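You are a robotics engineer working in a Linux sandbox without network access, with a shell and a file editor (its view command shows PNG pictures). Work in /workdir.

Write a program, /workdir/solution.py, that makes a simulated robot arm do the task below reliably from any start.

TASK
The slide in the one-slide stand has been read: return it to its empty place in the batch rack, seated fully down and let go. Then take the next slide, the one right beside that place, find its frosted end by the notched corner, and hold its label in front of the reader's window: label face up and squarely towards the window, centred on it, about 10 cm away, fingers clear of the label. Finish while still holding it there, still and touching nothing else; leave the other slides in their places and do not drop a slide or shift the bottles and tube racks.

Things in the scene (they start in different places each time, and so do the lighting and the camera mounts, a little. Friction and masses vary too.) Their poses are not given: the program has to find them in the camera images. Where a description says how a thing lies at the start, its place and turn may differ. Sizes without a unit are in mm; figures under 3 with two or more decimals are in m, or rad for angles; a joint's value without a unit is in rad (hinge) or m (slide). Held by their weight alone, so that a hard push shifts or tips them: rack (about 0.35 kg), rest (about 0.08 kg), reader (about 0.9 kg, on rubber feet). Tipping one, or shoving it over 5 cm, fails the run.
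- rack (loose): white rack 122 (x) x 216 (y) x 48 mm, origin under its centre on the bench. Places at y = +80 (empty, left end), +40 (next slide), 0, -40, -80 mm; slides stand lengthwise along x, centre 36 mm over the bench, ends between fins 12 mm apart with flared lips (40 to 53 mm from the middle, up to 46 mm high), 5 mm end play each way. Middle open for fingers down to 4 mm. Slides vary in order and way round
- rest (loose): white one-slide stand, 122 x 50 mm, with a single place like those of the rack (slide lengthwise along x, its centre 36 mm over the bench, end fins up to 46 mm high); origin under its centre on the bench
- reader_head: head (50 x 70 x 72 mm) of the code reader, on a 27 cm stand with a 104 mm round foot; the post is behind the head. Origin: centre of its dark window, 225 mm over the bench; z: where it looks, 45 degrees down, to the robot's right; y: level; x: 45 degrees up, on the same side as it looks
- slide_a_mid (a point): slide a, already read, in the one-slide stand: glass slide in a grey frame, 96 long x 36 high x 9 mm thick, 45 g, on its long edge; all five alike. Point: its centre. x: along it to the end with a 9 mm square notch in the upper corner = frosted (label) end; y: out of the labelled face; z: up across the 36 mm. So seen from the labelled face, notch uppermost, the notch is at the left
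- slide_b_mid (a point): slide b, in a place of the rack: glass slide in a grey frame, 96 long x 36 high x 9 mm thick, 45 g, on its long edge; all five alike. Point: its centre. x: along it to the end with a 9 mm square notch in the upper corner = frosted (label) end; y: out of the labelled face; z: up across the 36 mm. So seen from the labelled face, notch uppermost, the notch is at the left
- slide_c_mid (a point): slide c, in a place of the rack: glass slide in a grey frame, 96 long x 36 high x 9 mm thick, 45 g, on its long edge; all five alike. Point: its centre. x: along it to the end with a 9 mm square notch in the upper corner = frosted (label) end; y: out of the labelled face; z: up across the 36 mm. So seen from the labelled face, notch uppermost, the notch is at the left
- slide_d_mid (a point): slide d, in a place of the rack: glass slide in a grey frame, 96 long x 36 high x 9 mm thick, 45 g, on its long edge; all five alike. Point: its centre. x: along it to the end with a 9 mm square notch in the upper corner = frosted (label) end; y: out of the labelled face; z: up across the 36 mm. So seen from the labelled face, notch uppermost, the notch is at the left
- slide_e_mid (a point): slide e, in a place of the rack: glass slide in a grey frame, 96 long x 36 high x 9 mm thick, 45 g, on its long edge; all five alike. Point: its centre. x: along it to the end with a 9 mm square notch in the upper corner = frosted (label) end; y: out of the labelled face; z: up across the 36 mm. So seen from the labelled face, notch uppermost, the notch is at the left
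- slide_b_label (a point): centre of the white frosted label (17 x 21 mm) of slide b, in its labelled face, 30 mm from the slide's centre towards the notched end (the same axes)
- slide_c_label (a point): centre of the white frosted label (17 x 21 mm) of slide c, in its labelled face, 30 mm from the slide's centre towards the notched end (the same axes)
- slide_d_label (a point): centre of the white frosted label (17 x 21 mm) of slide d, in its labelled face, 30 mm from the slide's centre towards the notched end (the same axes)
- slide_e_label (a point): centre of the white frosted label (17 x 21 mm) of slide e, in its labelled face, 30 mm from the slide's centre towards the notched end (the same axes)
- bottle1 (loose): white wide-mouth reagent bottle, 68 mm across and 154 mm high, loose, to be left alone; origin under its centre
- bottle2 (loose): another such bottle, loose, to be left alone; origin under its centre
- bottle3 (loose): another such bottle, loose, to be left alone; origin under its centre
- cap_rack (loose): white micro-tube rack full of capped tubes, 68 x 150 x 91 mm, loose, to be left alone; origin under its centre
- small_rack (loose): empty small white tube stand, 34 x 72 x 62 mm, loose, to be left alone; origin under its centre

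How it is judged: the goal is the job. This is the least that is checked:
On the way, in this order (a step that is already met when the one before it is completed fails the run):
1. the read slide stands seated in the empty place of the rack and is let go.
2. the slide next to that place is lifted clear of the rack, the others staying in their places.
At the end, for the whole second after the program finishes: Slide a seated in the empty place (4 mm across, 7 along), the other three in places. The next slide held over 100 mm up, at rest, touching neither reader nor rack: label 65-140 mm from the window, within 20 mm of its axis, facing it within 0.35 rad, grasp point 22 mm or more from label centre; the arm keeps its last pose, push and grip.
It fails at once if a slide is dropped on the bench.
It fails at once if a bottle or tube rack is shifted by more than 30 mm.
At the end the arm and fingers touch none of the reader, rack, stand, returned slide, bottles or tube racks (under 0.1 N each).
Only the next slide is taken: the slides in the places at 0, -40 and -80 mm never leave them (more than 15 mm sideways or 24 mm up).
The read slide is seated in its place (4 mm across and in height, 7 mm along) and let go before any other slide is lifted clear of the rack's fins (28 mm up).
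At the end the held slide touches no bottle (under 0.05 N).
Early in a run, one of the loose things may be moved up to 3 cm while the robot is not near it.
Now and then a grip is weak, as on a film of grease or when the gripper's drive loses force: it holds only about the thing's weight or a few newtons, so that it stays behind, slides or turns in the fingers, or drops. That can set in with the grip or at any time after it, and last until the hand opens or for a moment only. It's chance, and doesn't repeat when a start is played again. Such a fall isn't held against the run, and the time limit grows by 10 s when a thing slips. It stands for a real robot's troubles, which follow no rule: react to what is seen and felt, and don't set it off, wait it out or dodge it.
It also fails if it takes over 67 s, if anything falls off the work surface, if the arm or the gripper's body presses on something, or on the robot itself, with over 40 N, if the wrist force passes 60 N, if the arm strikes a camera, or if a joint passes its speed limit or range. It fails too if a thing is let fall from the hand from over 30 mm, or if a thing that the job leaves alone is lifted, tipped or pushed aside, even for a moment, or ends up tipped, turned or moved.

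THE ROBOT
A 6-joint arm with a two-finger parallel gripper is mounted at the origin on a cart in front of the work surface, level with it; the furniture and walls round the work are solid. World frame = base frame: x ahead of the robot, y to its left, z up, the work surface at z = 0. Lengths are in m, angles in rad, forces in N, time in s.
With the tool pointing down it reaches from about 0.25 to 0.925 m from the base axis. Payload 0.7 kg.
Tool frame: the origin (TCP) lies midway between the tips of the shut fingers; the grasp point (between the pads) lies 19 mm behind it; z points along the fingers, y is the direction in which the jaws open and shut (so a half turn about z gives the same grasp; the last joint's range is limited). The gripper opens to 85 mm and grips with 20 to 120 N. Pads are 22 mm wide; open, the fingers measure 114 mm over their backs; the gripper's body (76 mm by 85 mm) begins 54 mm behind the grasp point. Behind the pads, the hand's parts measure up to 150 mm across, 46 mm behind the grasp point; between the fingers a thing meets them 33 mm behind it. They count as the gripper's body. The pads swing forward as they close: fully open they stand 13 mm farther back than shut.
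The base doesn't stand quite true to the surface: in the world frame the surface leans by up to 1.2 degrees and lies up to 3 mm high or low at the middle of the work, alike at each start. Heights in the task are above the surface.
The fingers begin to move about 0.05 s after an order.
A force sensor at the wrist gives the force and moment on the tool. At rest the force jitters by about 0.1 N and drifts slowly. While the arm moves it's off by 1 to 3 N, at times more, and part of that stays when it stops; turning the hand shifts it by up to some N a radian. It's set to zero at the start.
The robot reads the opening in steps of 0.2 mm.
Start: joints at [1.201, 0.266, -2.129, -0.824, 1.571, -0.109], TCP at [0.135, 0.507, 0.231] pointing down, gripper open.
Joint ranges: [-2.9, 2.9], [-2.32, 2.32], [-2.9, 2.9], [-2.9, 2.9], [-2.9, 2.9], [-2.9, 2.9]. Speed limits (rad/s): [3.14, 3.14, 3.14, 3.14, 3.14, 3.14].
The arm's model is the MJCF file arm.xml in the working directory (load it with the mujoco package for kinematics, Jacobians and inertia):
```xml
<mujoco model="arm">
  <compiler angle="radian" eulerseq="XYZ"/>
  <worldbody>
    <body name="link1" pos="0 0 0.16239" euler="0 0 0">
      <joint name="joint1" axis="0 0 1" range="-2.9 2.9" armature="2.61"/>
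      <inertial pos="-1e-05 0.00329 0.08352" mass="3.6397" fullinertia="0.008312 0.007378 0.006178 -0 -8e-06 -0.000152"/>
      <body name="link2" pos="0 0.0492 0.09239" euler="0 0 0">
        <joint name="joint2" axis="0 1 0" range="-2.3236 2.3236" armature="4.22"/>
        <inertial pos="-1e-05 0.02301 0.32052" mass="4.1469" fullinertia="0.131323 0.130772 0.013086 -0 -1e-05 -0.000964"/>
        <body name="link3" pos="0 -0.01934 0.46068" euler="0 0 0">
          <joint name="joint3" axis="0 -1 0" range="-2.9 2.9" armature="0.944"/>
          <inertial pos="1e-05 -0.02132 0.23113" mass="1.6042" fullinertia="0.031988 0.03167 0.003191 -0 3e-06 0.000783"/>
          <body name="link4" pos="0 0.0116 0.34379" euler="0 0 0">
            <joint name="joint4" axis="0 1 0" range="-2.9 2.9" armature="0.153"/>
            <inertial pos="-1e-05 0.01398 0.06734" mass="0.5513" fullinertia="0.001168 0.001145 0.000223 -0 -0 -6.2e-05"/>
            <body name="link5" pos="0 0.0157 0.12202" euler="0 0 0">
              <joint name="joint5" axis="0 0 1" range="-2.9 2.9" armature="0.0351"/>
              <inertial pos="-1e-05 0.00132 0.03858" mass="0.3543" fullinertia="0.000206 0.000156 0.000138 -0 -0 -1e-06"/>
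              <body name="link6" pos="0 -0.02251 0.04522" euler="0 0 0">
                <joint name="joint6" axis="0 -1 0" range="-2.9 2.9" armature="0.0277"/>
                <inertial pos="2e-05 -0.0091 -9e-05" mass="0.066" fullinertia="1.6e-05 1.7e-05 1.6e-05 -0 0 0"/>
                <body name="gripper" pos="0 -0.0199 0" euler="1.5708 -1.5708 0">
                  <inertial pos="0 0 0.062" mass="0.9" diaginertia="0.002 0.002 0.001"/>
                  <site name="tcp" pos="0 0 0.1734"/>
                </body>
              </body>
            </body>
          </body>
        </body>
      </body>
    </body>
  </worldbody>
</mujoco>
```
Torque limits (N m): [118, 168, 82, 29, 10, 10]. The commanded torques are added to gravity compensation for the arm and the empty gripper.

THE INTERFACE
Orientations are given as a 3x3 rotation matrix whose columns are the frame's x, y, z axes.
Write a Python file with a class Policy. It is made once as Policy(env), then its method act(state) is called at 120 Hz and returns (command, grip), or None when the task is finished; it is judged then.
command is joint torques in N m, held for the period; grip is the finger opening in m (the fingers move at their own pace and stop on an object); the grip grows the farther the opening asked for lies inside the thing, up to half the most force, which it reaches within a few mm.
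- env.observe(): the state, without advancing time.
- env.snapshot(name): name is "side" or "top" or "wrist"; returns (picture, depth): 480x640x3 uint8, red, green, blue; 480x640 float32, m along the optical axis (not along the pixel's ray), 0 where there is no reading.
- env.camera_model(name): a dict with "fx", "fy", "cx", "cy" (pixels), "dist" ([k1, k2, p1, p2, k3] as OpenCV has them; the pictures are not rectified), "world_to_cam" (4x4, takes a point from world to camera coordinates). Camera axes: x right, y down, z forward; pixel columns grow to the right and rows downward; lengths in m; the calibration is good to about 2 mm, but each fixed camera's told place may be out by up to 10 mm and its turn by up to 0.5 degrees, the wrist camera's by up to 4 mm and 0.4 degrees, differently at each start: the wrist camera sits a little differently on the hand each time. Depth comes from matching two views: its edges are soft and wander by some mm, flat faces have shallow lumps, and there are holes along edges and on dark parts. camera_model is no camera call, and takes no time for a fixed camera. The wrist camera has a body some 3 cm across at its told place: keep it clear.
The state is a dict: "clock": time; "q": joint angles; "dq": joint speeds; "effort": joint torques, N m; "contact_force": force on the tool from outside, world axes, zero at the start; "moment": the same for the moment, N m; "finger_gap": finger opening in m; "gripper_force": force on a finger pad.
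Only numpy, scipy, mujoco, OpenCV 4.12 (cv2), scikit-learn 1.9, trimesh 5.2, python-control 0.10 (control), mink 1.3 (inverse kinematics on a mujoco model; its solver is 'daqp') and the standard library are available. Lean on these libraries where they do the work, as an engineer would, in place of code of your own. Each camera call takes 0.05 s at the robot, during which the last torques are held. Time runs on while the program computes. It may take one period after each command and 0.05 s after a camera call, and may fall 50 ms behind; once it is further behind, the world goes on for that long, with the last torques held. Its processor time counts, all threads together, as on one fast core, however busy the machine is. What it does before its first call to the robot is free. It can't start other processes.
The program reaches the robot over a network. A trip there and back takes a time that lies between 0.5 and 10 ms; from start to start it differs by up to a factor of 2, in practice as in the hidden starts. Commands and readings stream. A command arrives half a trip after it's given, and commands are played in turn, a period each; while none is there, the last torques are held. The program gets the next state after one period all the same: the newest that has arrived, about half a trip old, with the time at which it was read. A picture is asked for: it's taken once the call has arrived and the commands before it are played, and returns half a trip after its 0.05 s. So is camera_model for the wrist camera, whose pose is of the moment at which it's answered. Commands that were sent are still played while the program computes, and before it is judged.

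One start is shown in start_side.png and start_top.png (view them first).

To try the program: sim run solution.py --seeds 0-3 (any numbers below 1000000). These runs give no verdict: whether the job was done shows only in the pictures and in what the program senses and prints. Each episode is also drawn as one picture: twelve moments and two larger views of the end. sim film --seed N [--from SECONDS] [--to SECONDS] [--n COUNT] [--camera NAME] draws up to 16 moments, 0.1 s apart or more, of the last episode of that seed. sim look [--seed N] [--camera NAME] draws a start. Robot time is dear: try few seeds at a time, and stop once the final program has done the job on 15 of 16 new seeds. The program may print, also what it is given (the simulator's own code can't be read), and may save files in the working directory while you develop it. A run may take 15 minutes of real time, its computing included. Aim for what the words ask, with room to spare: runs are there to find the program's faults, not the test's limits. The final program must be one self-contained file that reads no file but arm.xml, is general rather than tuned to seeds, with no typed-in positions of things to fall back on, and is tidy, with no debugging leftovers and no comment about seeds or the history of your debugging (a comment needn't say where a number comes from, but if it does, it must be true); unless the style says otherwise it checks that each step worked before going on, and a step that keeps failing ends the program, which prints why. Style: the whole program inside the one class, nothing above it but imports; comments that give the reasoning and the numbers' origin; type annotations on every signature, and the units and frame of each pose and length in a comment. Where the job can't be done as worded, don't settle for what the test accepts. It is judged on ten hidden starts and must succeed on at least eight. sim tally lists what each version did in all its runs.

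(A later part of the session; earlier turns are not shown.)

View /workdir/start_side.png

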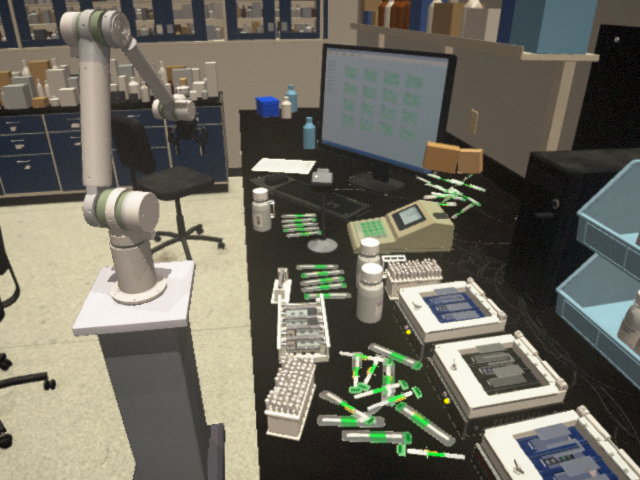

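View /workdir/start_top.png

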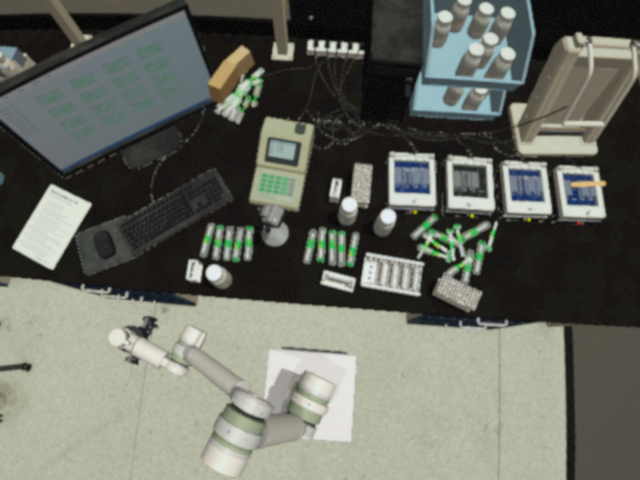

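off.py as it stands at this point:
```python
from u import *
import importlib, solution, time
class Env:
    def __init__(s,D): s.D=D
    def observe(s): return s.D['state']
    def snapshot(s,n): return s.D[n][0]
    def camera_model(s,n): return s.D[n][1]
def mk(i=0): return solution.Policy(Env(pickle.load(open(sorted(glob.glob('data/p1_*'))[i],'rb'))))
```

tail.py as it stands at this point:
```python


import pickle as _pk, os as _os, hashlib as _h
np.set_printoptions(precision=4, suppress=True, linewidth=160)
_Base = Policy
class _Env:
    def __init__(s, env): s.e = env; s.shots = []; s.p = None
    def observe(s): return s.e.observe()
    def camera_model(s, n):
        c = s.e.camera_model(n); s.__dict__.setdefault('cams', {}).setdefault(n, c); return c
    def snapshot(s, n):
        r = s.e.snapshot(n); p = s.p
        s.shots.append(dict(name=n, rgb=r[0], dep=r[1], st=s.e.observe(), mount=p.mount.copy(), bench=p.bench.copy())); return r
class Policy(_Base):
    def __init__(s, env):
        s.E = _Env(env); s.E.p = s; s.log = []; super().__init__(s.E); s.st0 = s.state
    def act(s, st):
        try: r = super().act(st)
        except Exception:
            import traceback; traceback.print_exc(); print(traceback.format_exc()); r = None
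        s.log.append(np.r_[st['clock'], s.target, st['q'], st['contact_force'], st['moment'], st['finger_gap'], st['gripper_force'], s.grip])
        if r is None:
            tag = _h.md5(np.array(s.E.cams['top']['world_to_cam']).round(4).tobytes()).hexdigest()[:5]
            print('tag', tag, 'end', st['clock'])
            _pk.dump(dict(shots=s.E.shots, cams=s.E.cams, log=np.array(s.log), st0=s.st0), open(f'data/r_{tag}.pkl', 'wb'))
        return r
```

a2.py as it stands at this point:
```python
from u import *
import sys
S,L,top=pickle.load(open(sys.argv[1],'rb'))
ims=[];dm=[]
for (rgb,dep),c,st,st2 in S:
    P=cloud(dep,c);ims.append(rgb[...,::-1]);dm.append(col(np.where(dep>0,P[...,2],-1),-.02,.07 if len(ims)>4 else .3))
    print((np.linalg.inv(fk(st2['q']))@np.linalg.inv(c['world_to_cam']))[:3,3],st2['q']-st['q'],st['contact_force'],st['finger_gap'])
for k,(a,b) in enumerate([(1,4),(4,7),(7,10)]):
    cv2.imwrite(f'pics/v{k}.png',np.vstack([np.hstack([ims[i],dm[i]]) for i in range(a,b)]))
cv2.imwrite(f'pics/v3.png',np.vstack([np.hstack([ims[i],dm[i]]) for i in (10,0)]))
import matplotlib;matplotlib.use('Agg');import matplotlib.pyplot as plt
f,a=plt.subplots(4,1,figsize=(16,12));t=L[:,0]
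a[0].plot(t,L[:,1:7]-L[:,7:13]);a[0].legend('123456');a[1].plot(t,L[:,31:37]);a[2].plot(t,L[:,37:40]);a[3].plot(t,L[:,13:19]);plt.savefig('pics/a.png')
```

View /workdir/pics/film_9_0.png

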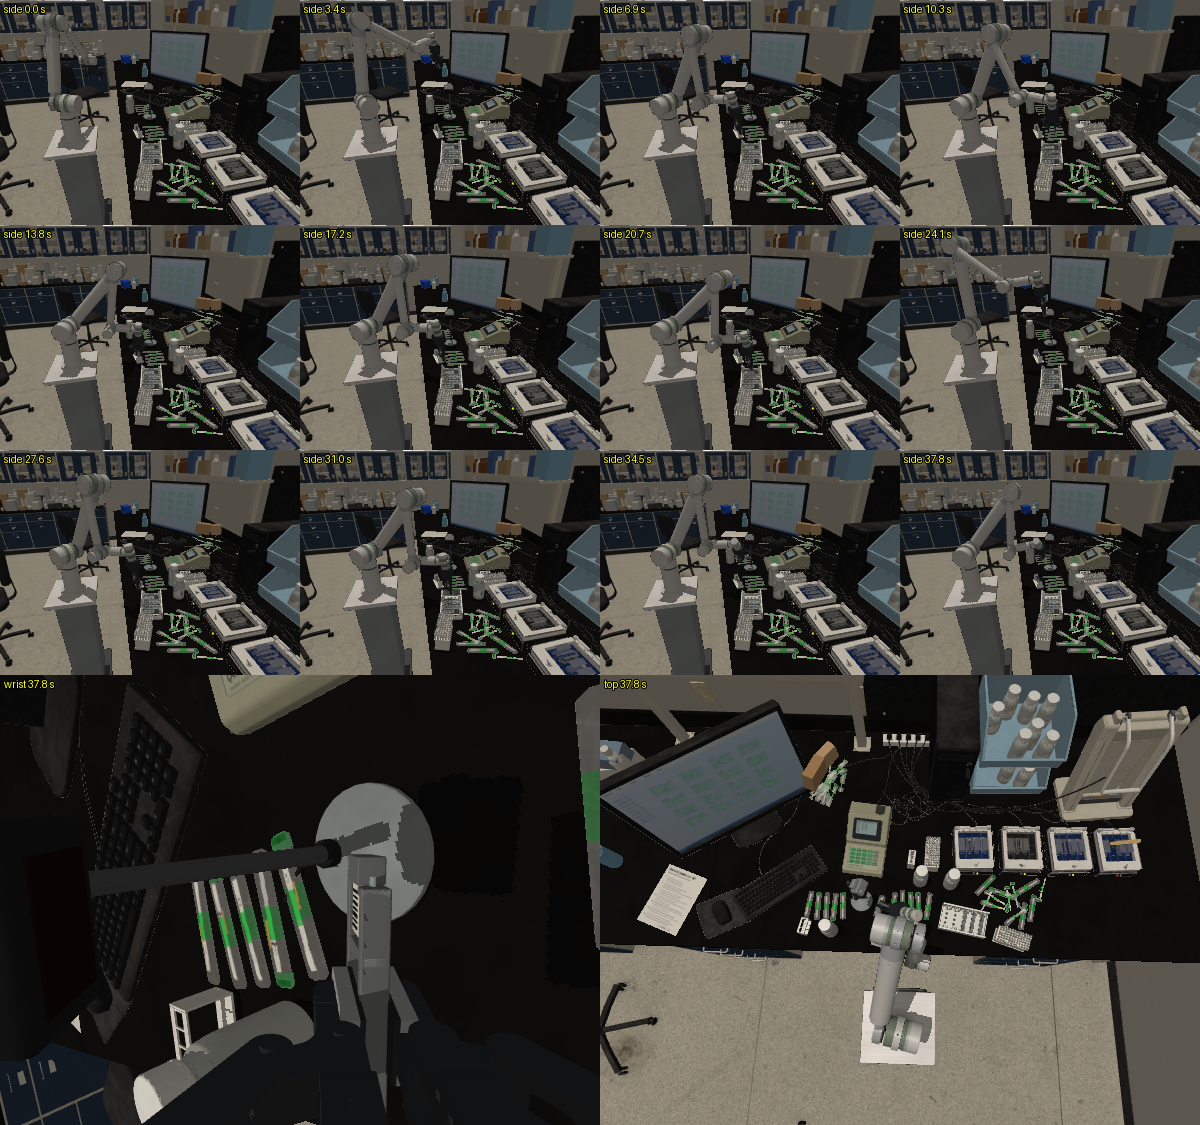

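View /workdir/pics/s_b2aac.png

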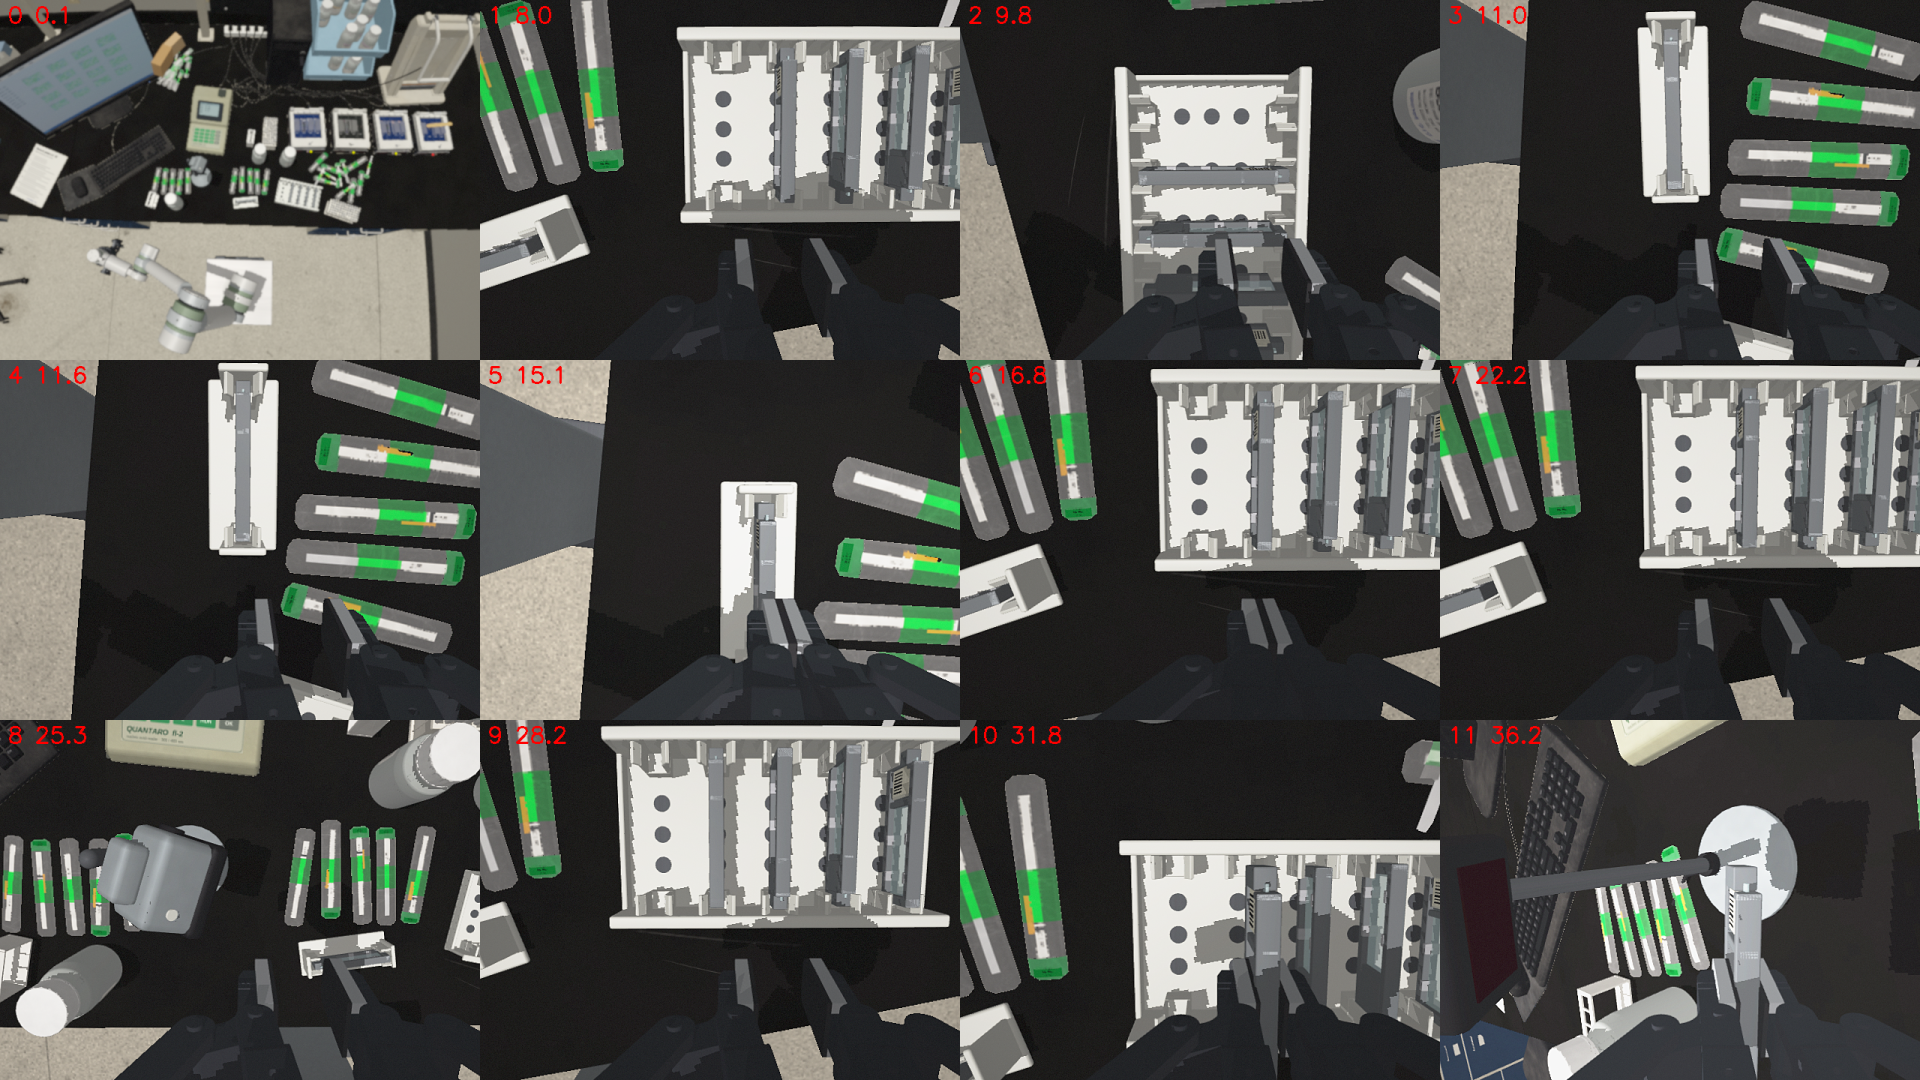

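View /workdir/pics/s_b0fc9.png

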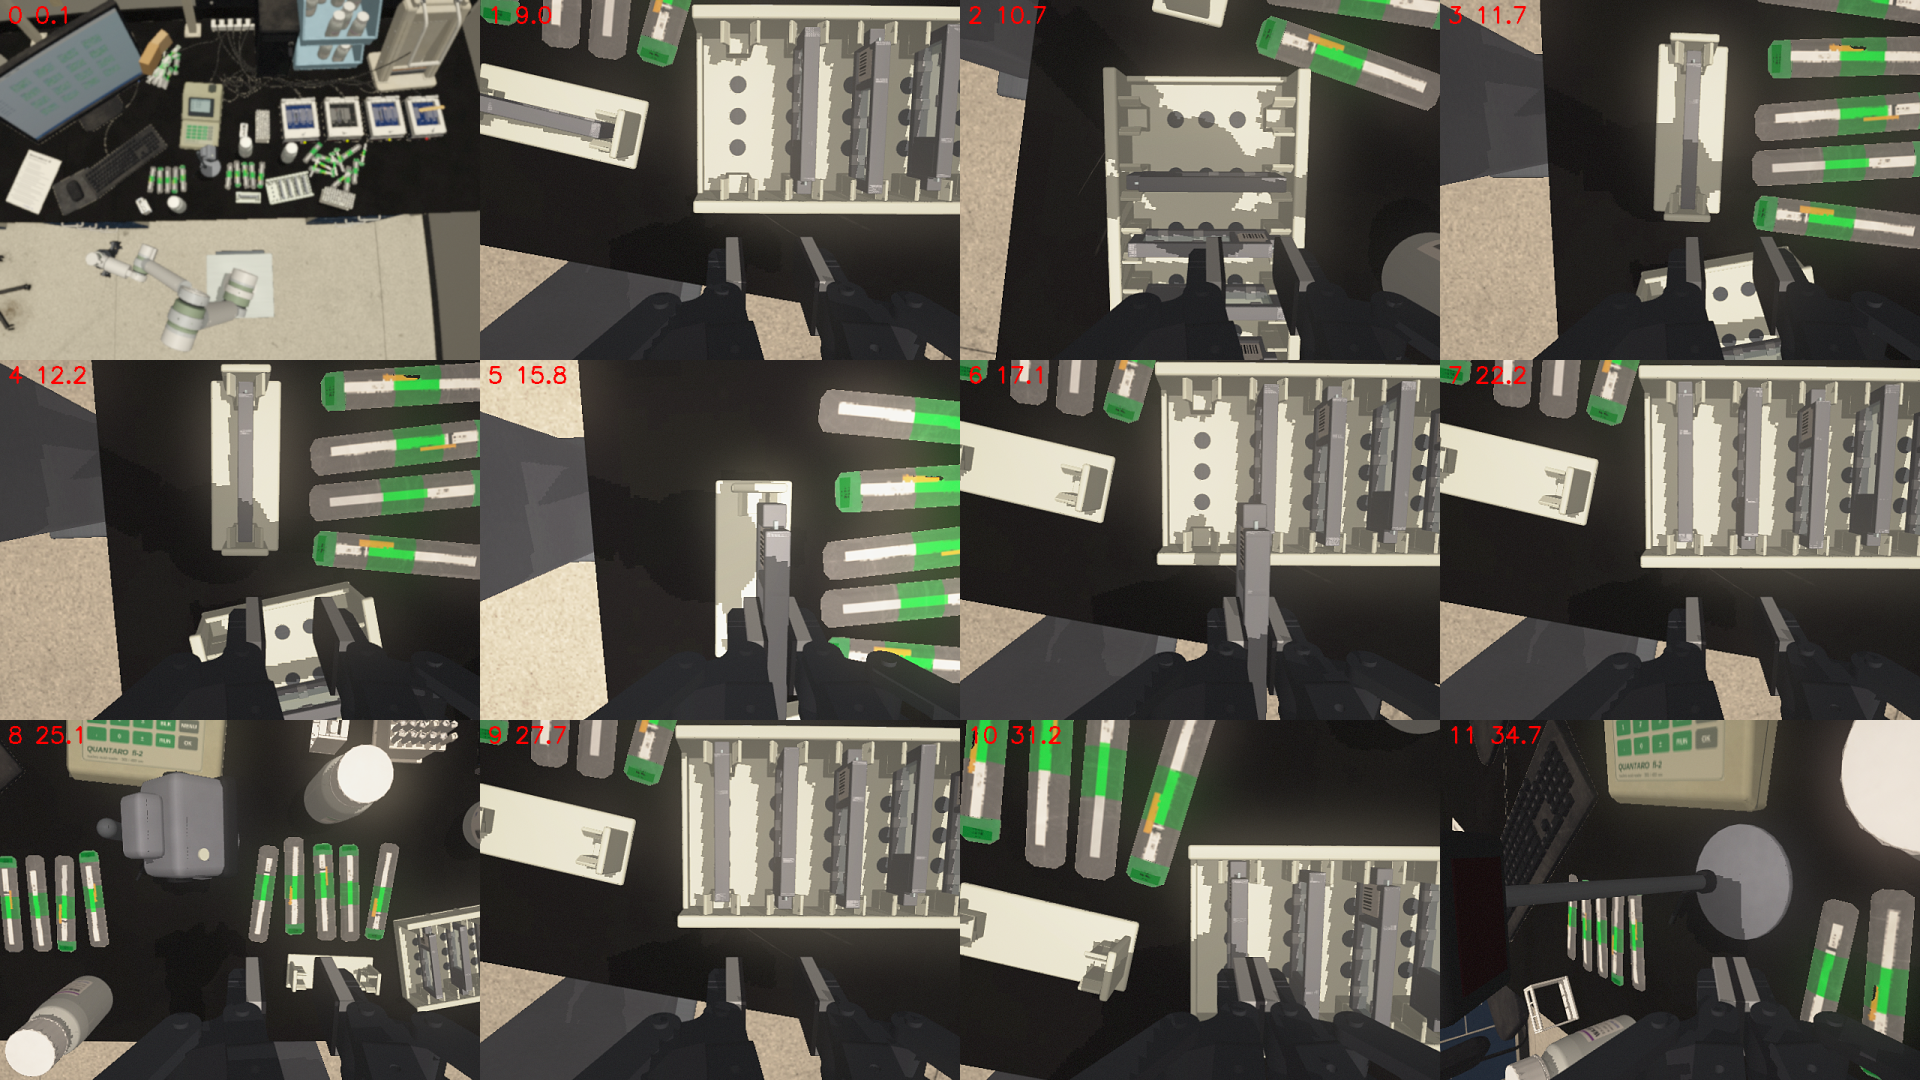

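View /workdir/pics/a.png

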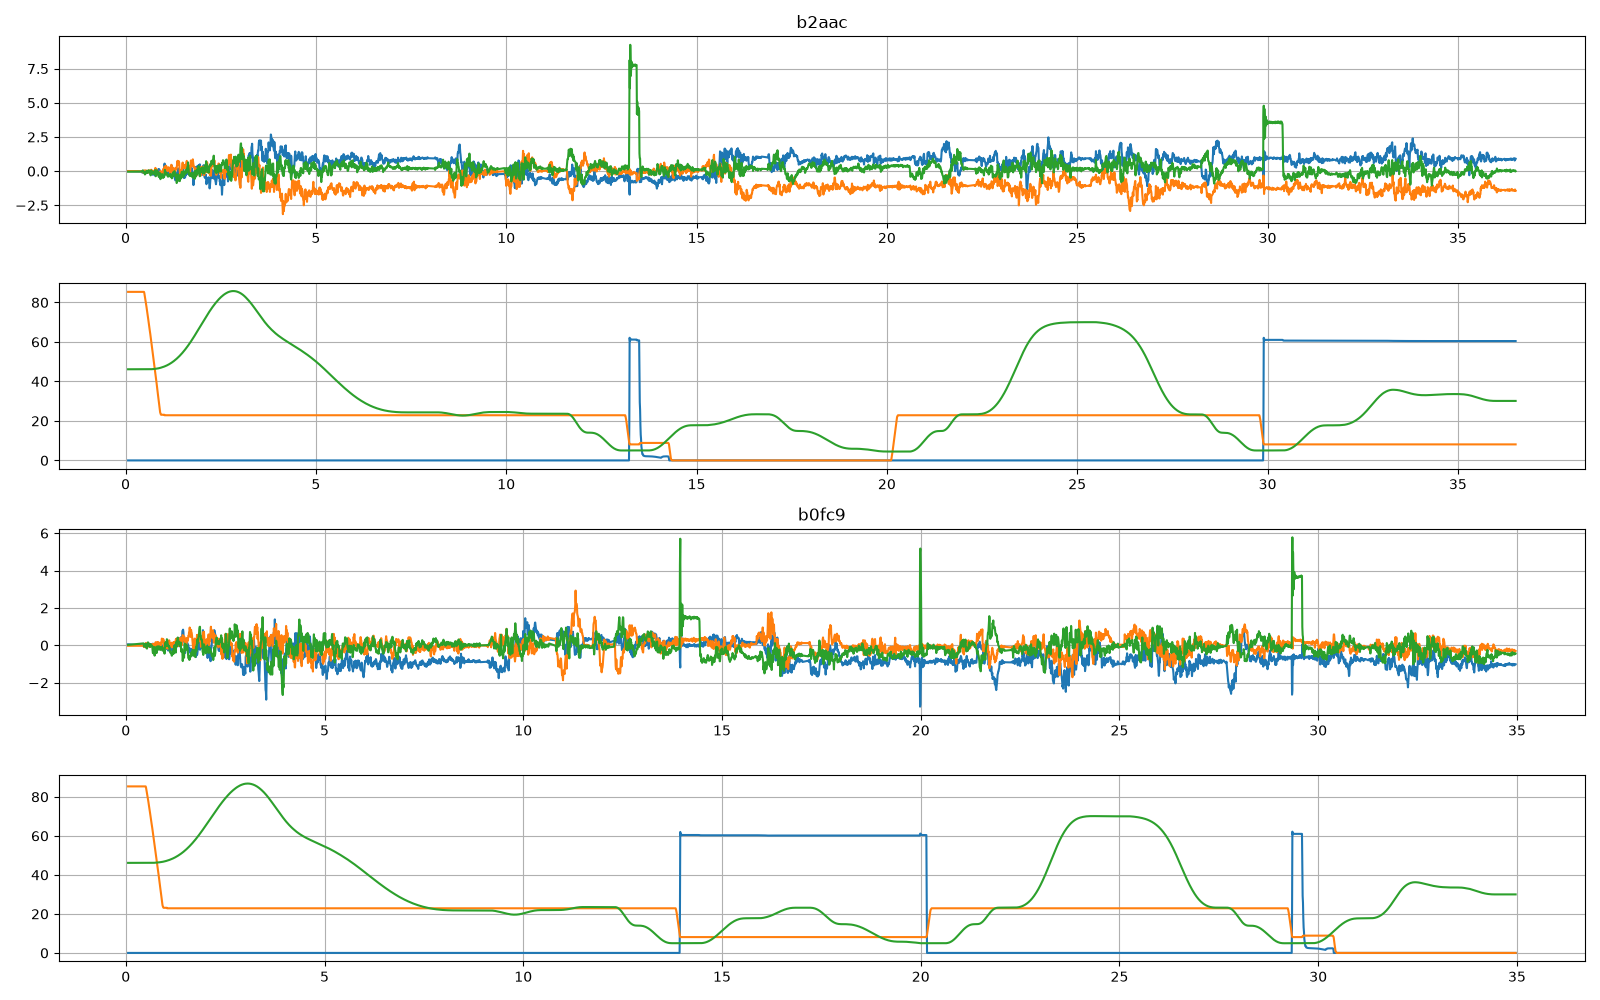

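```bash
cd /workdir; cat >> off.py <<'E'
class Run:
    def __init__(s,tag):
        s.D=pickle.load(open(f'data/r_{tag}.pkl','rb'));D=s.D
        e=Env(dict(state=D['st0'],top=((D['shots'][0]['rgb'],D['shots'][0]['dep']),D['cams']['top']),wrist=(None,D['cams']['wrist'])));s.p=solution.Policy(e)
    def V(s,i):
        S=s.D['shots'][i];p=s.p;p.mount=S['mount'];p.bench=S['bench'];q=S['st']['q'];p.state=S['st'];p.target=q
        return p._view('wrist',S['rgb'],S['dep'],p._tool(q)@p.mount)|{'q':q}
E
cat > t3.py <<'E'
from off import *
import matplotlib;matplotlib.use('Agg');import matplotlib.pyplot as plt
f,ax=plt.subplots(4,3,figsize=(20,18))
for k,(t,i) in enumerate([('b2aac',10),('b2aac',11),('b0fc9',6)]):
    r=Run(t);v=r.V(i);p=r.p;P=p._apply(p._pose((0,0,.007))@p._down()@np.linalg.inv(p._tool(v['q'])),v['raw'])*1e3
    k1=(abs(P[:,1])<3.5)&(P[:,2]>-40)&(abs(P[:,0])<70);ax[0,k].plot(P[k1,0],P[k1,2],'.',ms=1);ax[0,k].set_aspect('equal');ax[0,k].grid()
    k1=(abs(P[:,1])<22)&(P[:,2]>-20)&(abs(P[:,0])<70);ax[1,k].scatter(P[k1,0],P[k1,1],c=P[k1,2],s=1,cmap='turbo');ax[1,k].set_aspect('equal');ax[1,k].grid()
for k,(t,i,g) in enumerate([('b2aac',9,(.4791,-.2445,-.194)),('b0fc9',9,(.4515,-.1782,.186)),('b0fc9',4,(.4282,-.057,1.532))]):
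    r=Run(t);v=r.V(i);p=r.p;P=p._apply(np.linalg.inv(p._pose((*g[:2],0),z=g[2])),v['points'])*1e3;c=v['colour'][v['valid']].mean(1)
    k1=(abs(P[:,1])<3)&(P[:,2]>20)&(abs(P[:,0])<70)&(P[:,2]<60);ax[2,k].scatter(P[k1,0],P[k1,2],c=c[k1],s=3,cmap='turbo');ax[2,k].set_aspect('equal');ax[2,k].grid()
for k,(t,a,b) in enumerate([('b2aac',13,14.5),('b0fc9',29.2,30.7)]):
    L=Run(t).D['log'];L=L[(L[:,0]>a)&(L[:,0]<b)];ax[3,k].plot(L[:,0],L[:,20].clip(0,12),L[:,0],L[:,19]*1e3/2,L[:,0],L[:,15],L[:,0],[fk(q)[2,3]*100 for q in L[:,7:13]]);ax[3,k].grid()
plt.tight_layout();plt.savefig('pics/a.png',dpi=90)
E
python t3.py
```

View /workdir/pics/a.png

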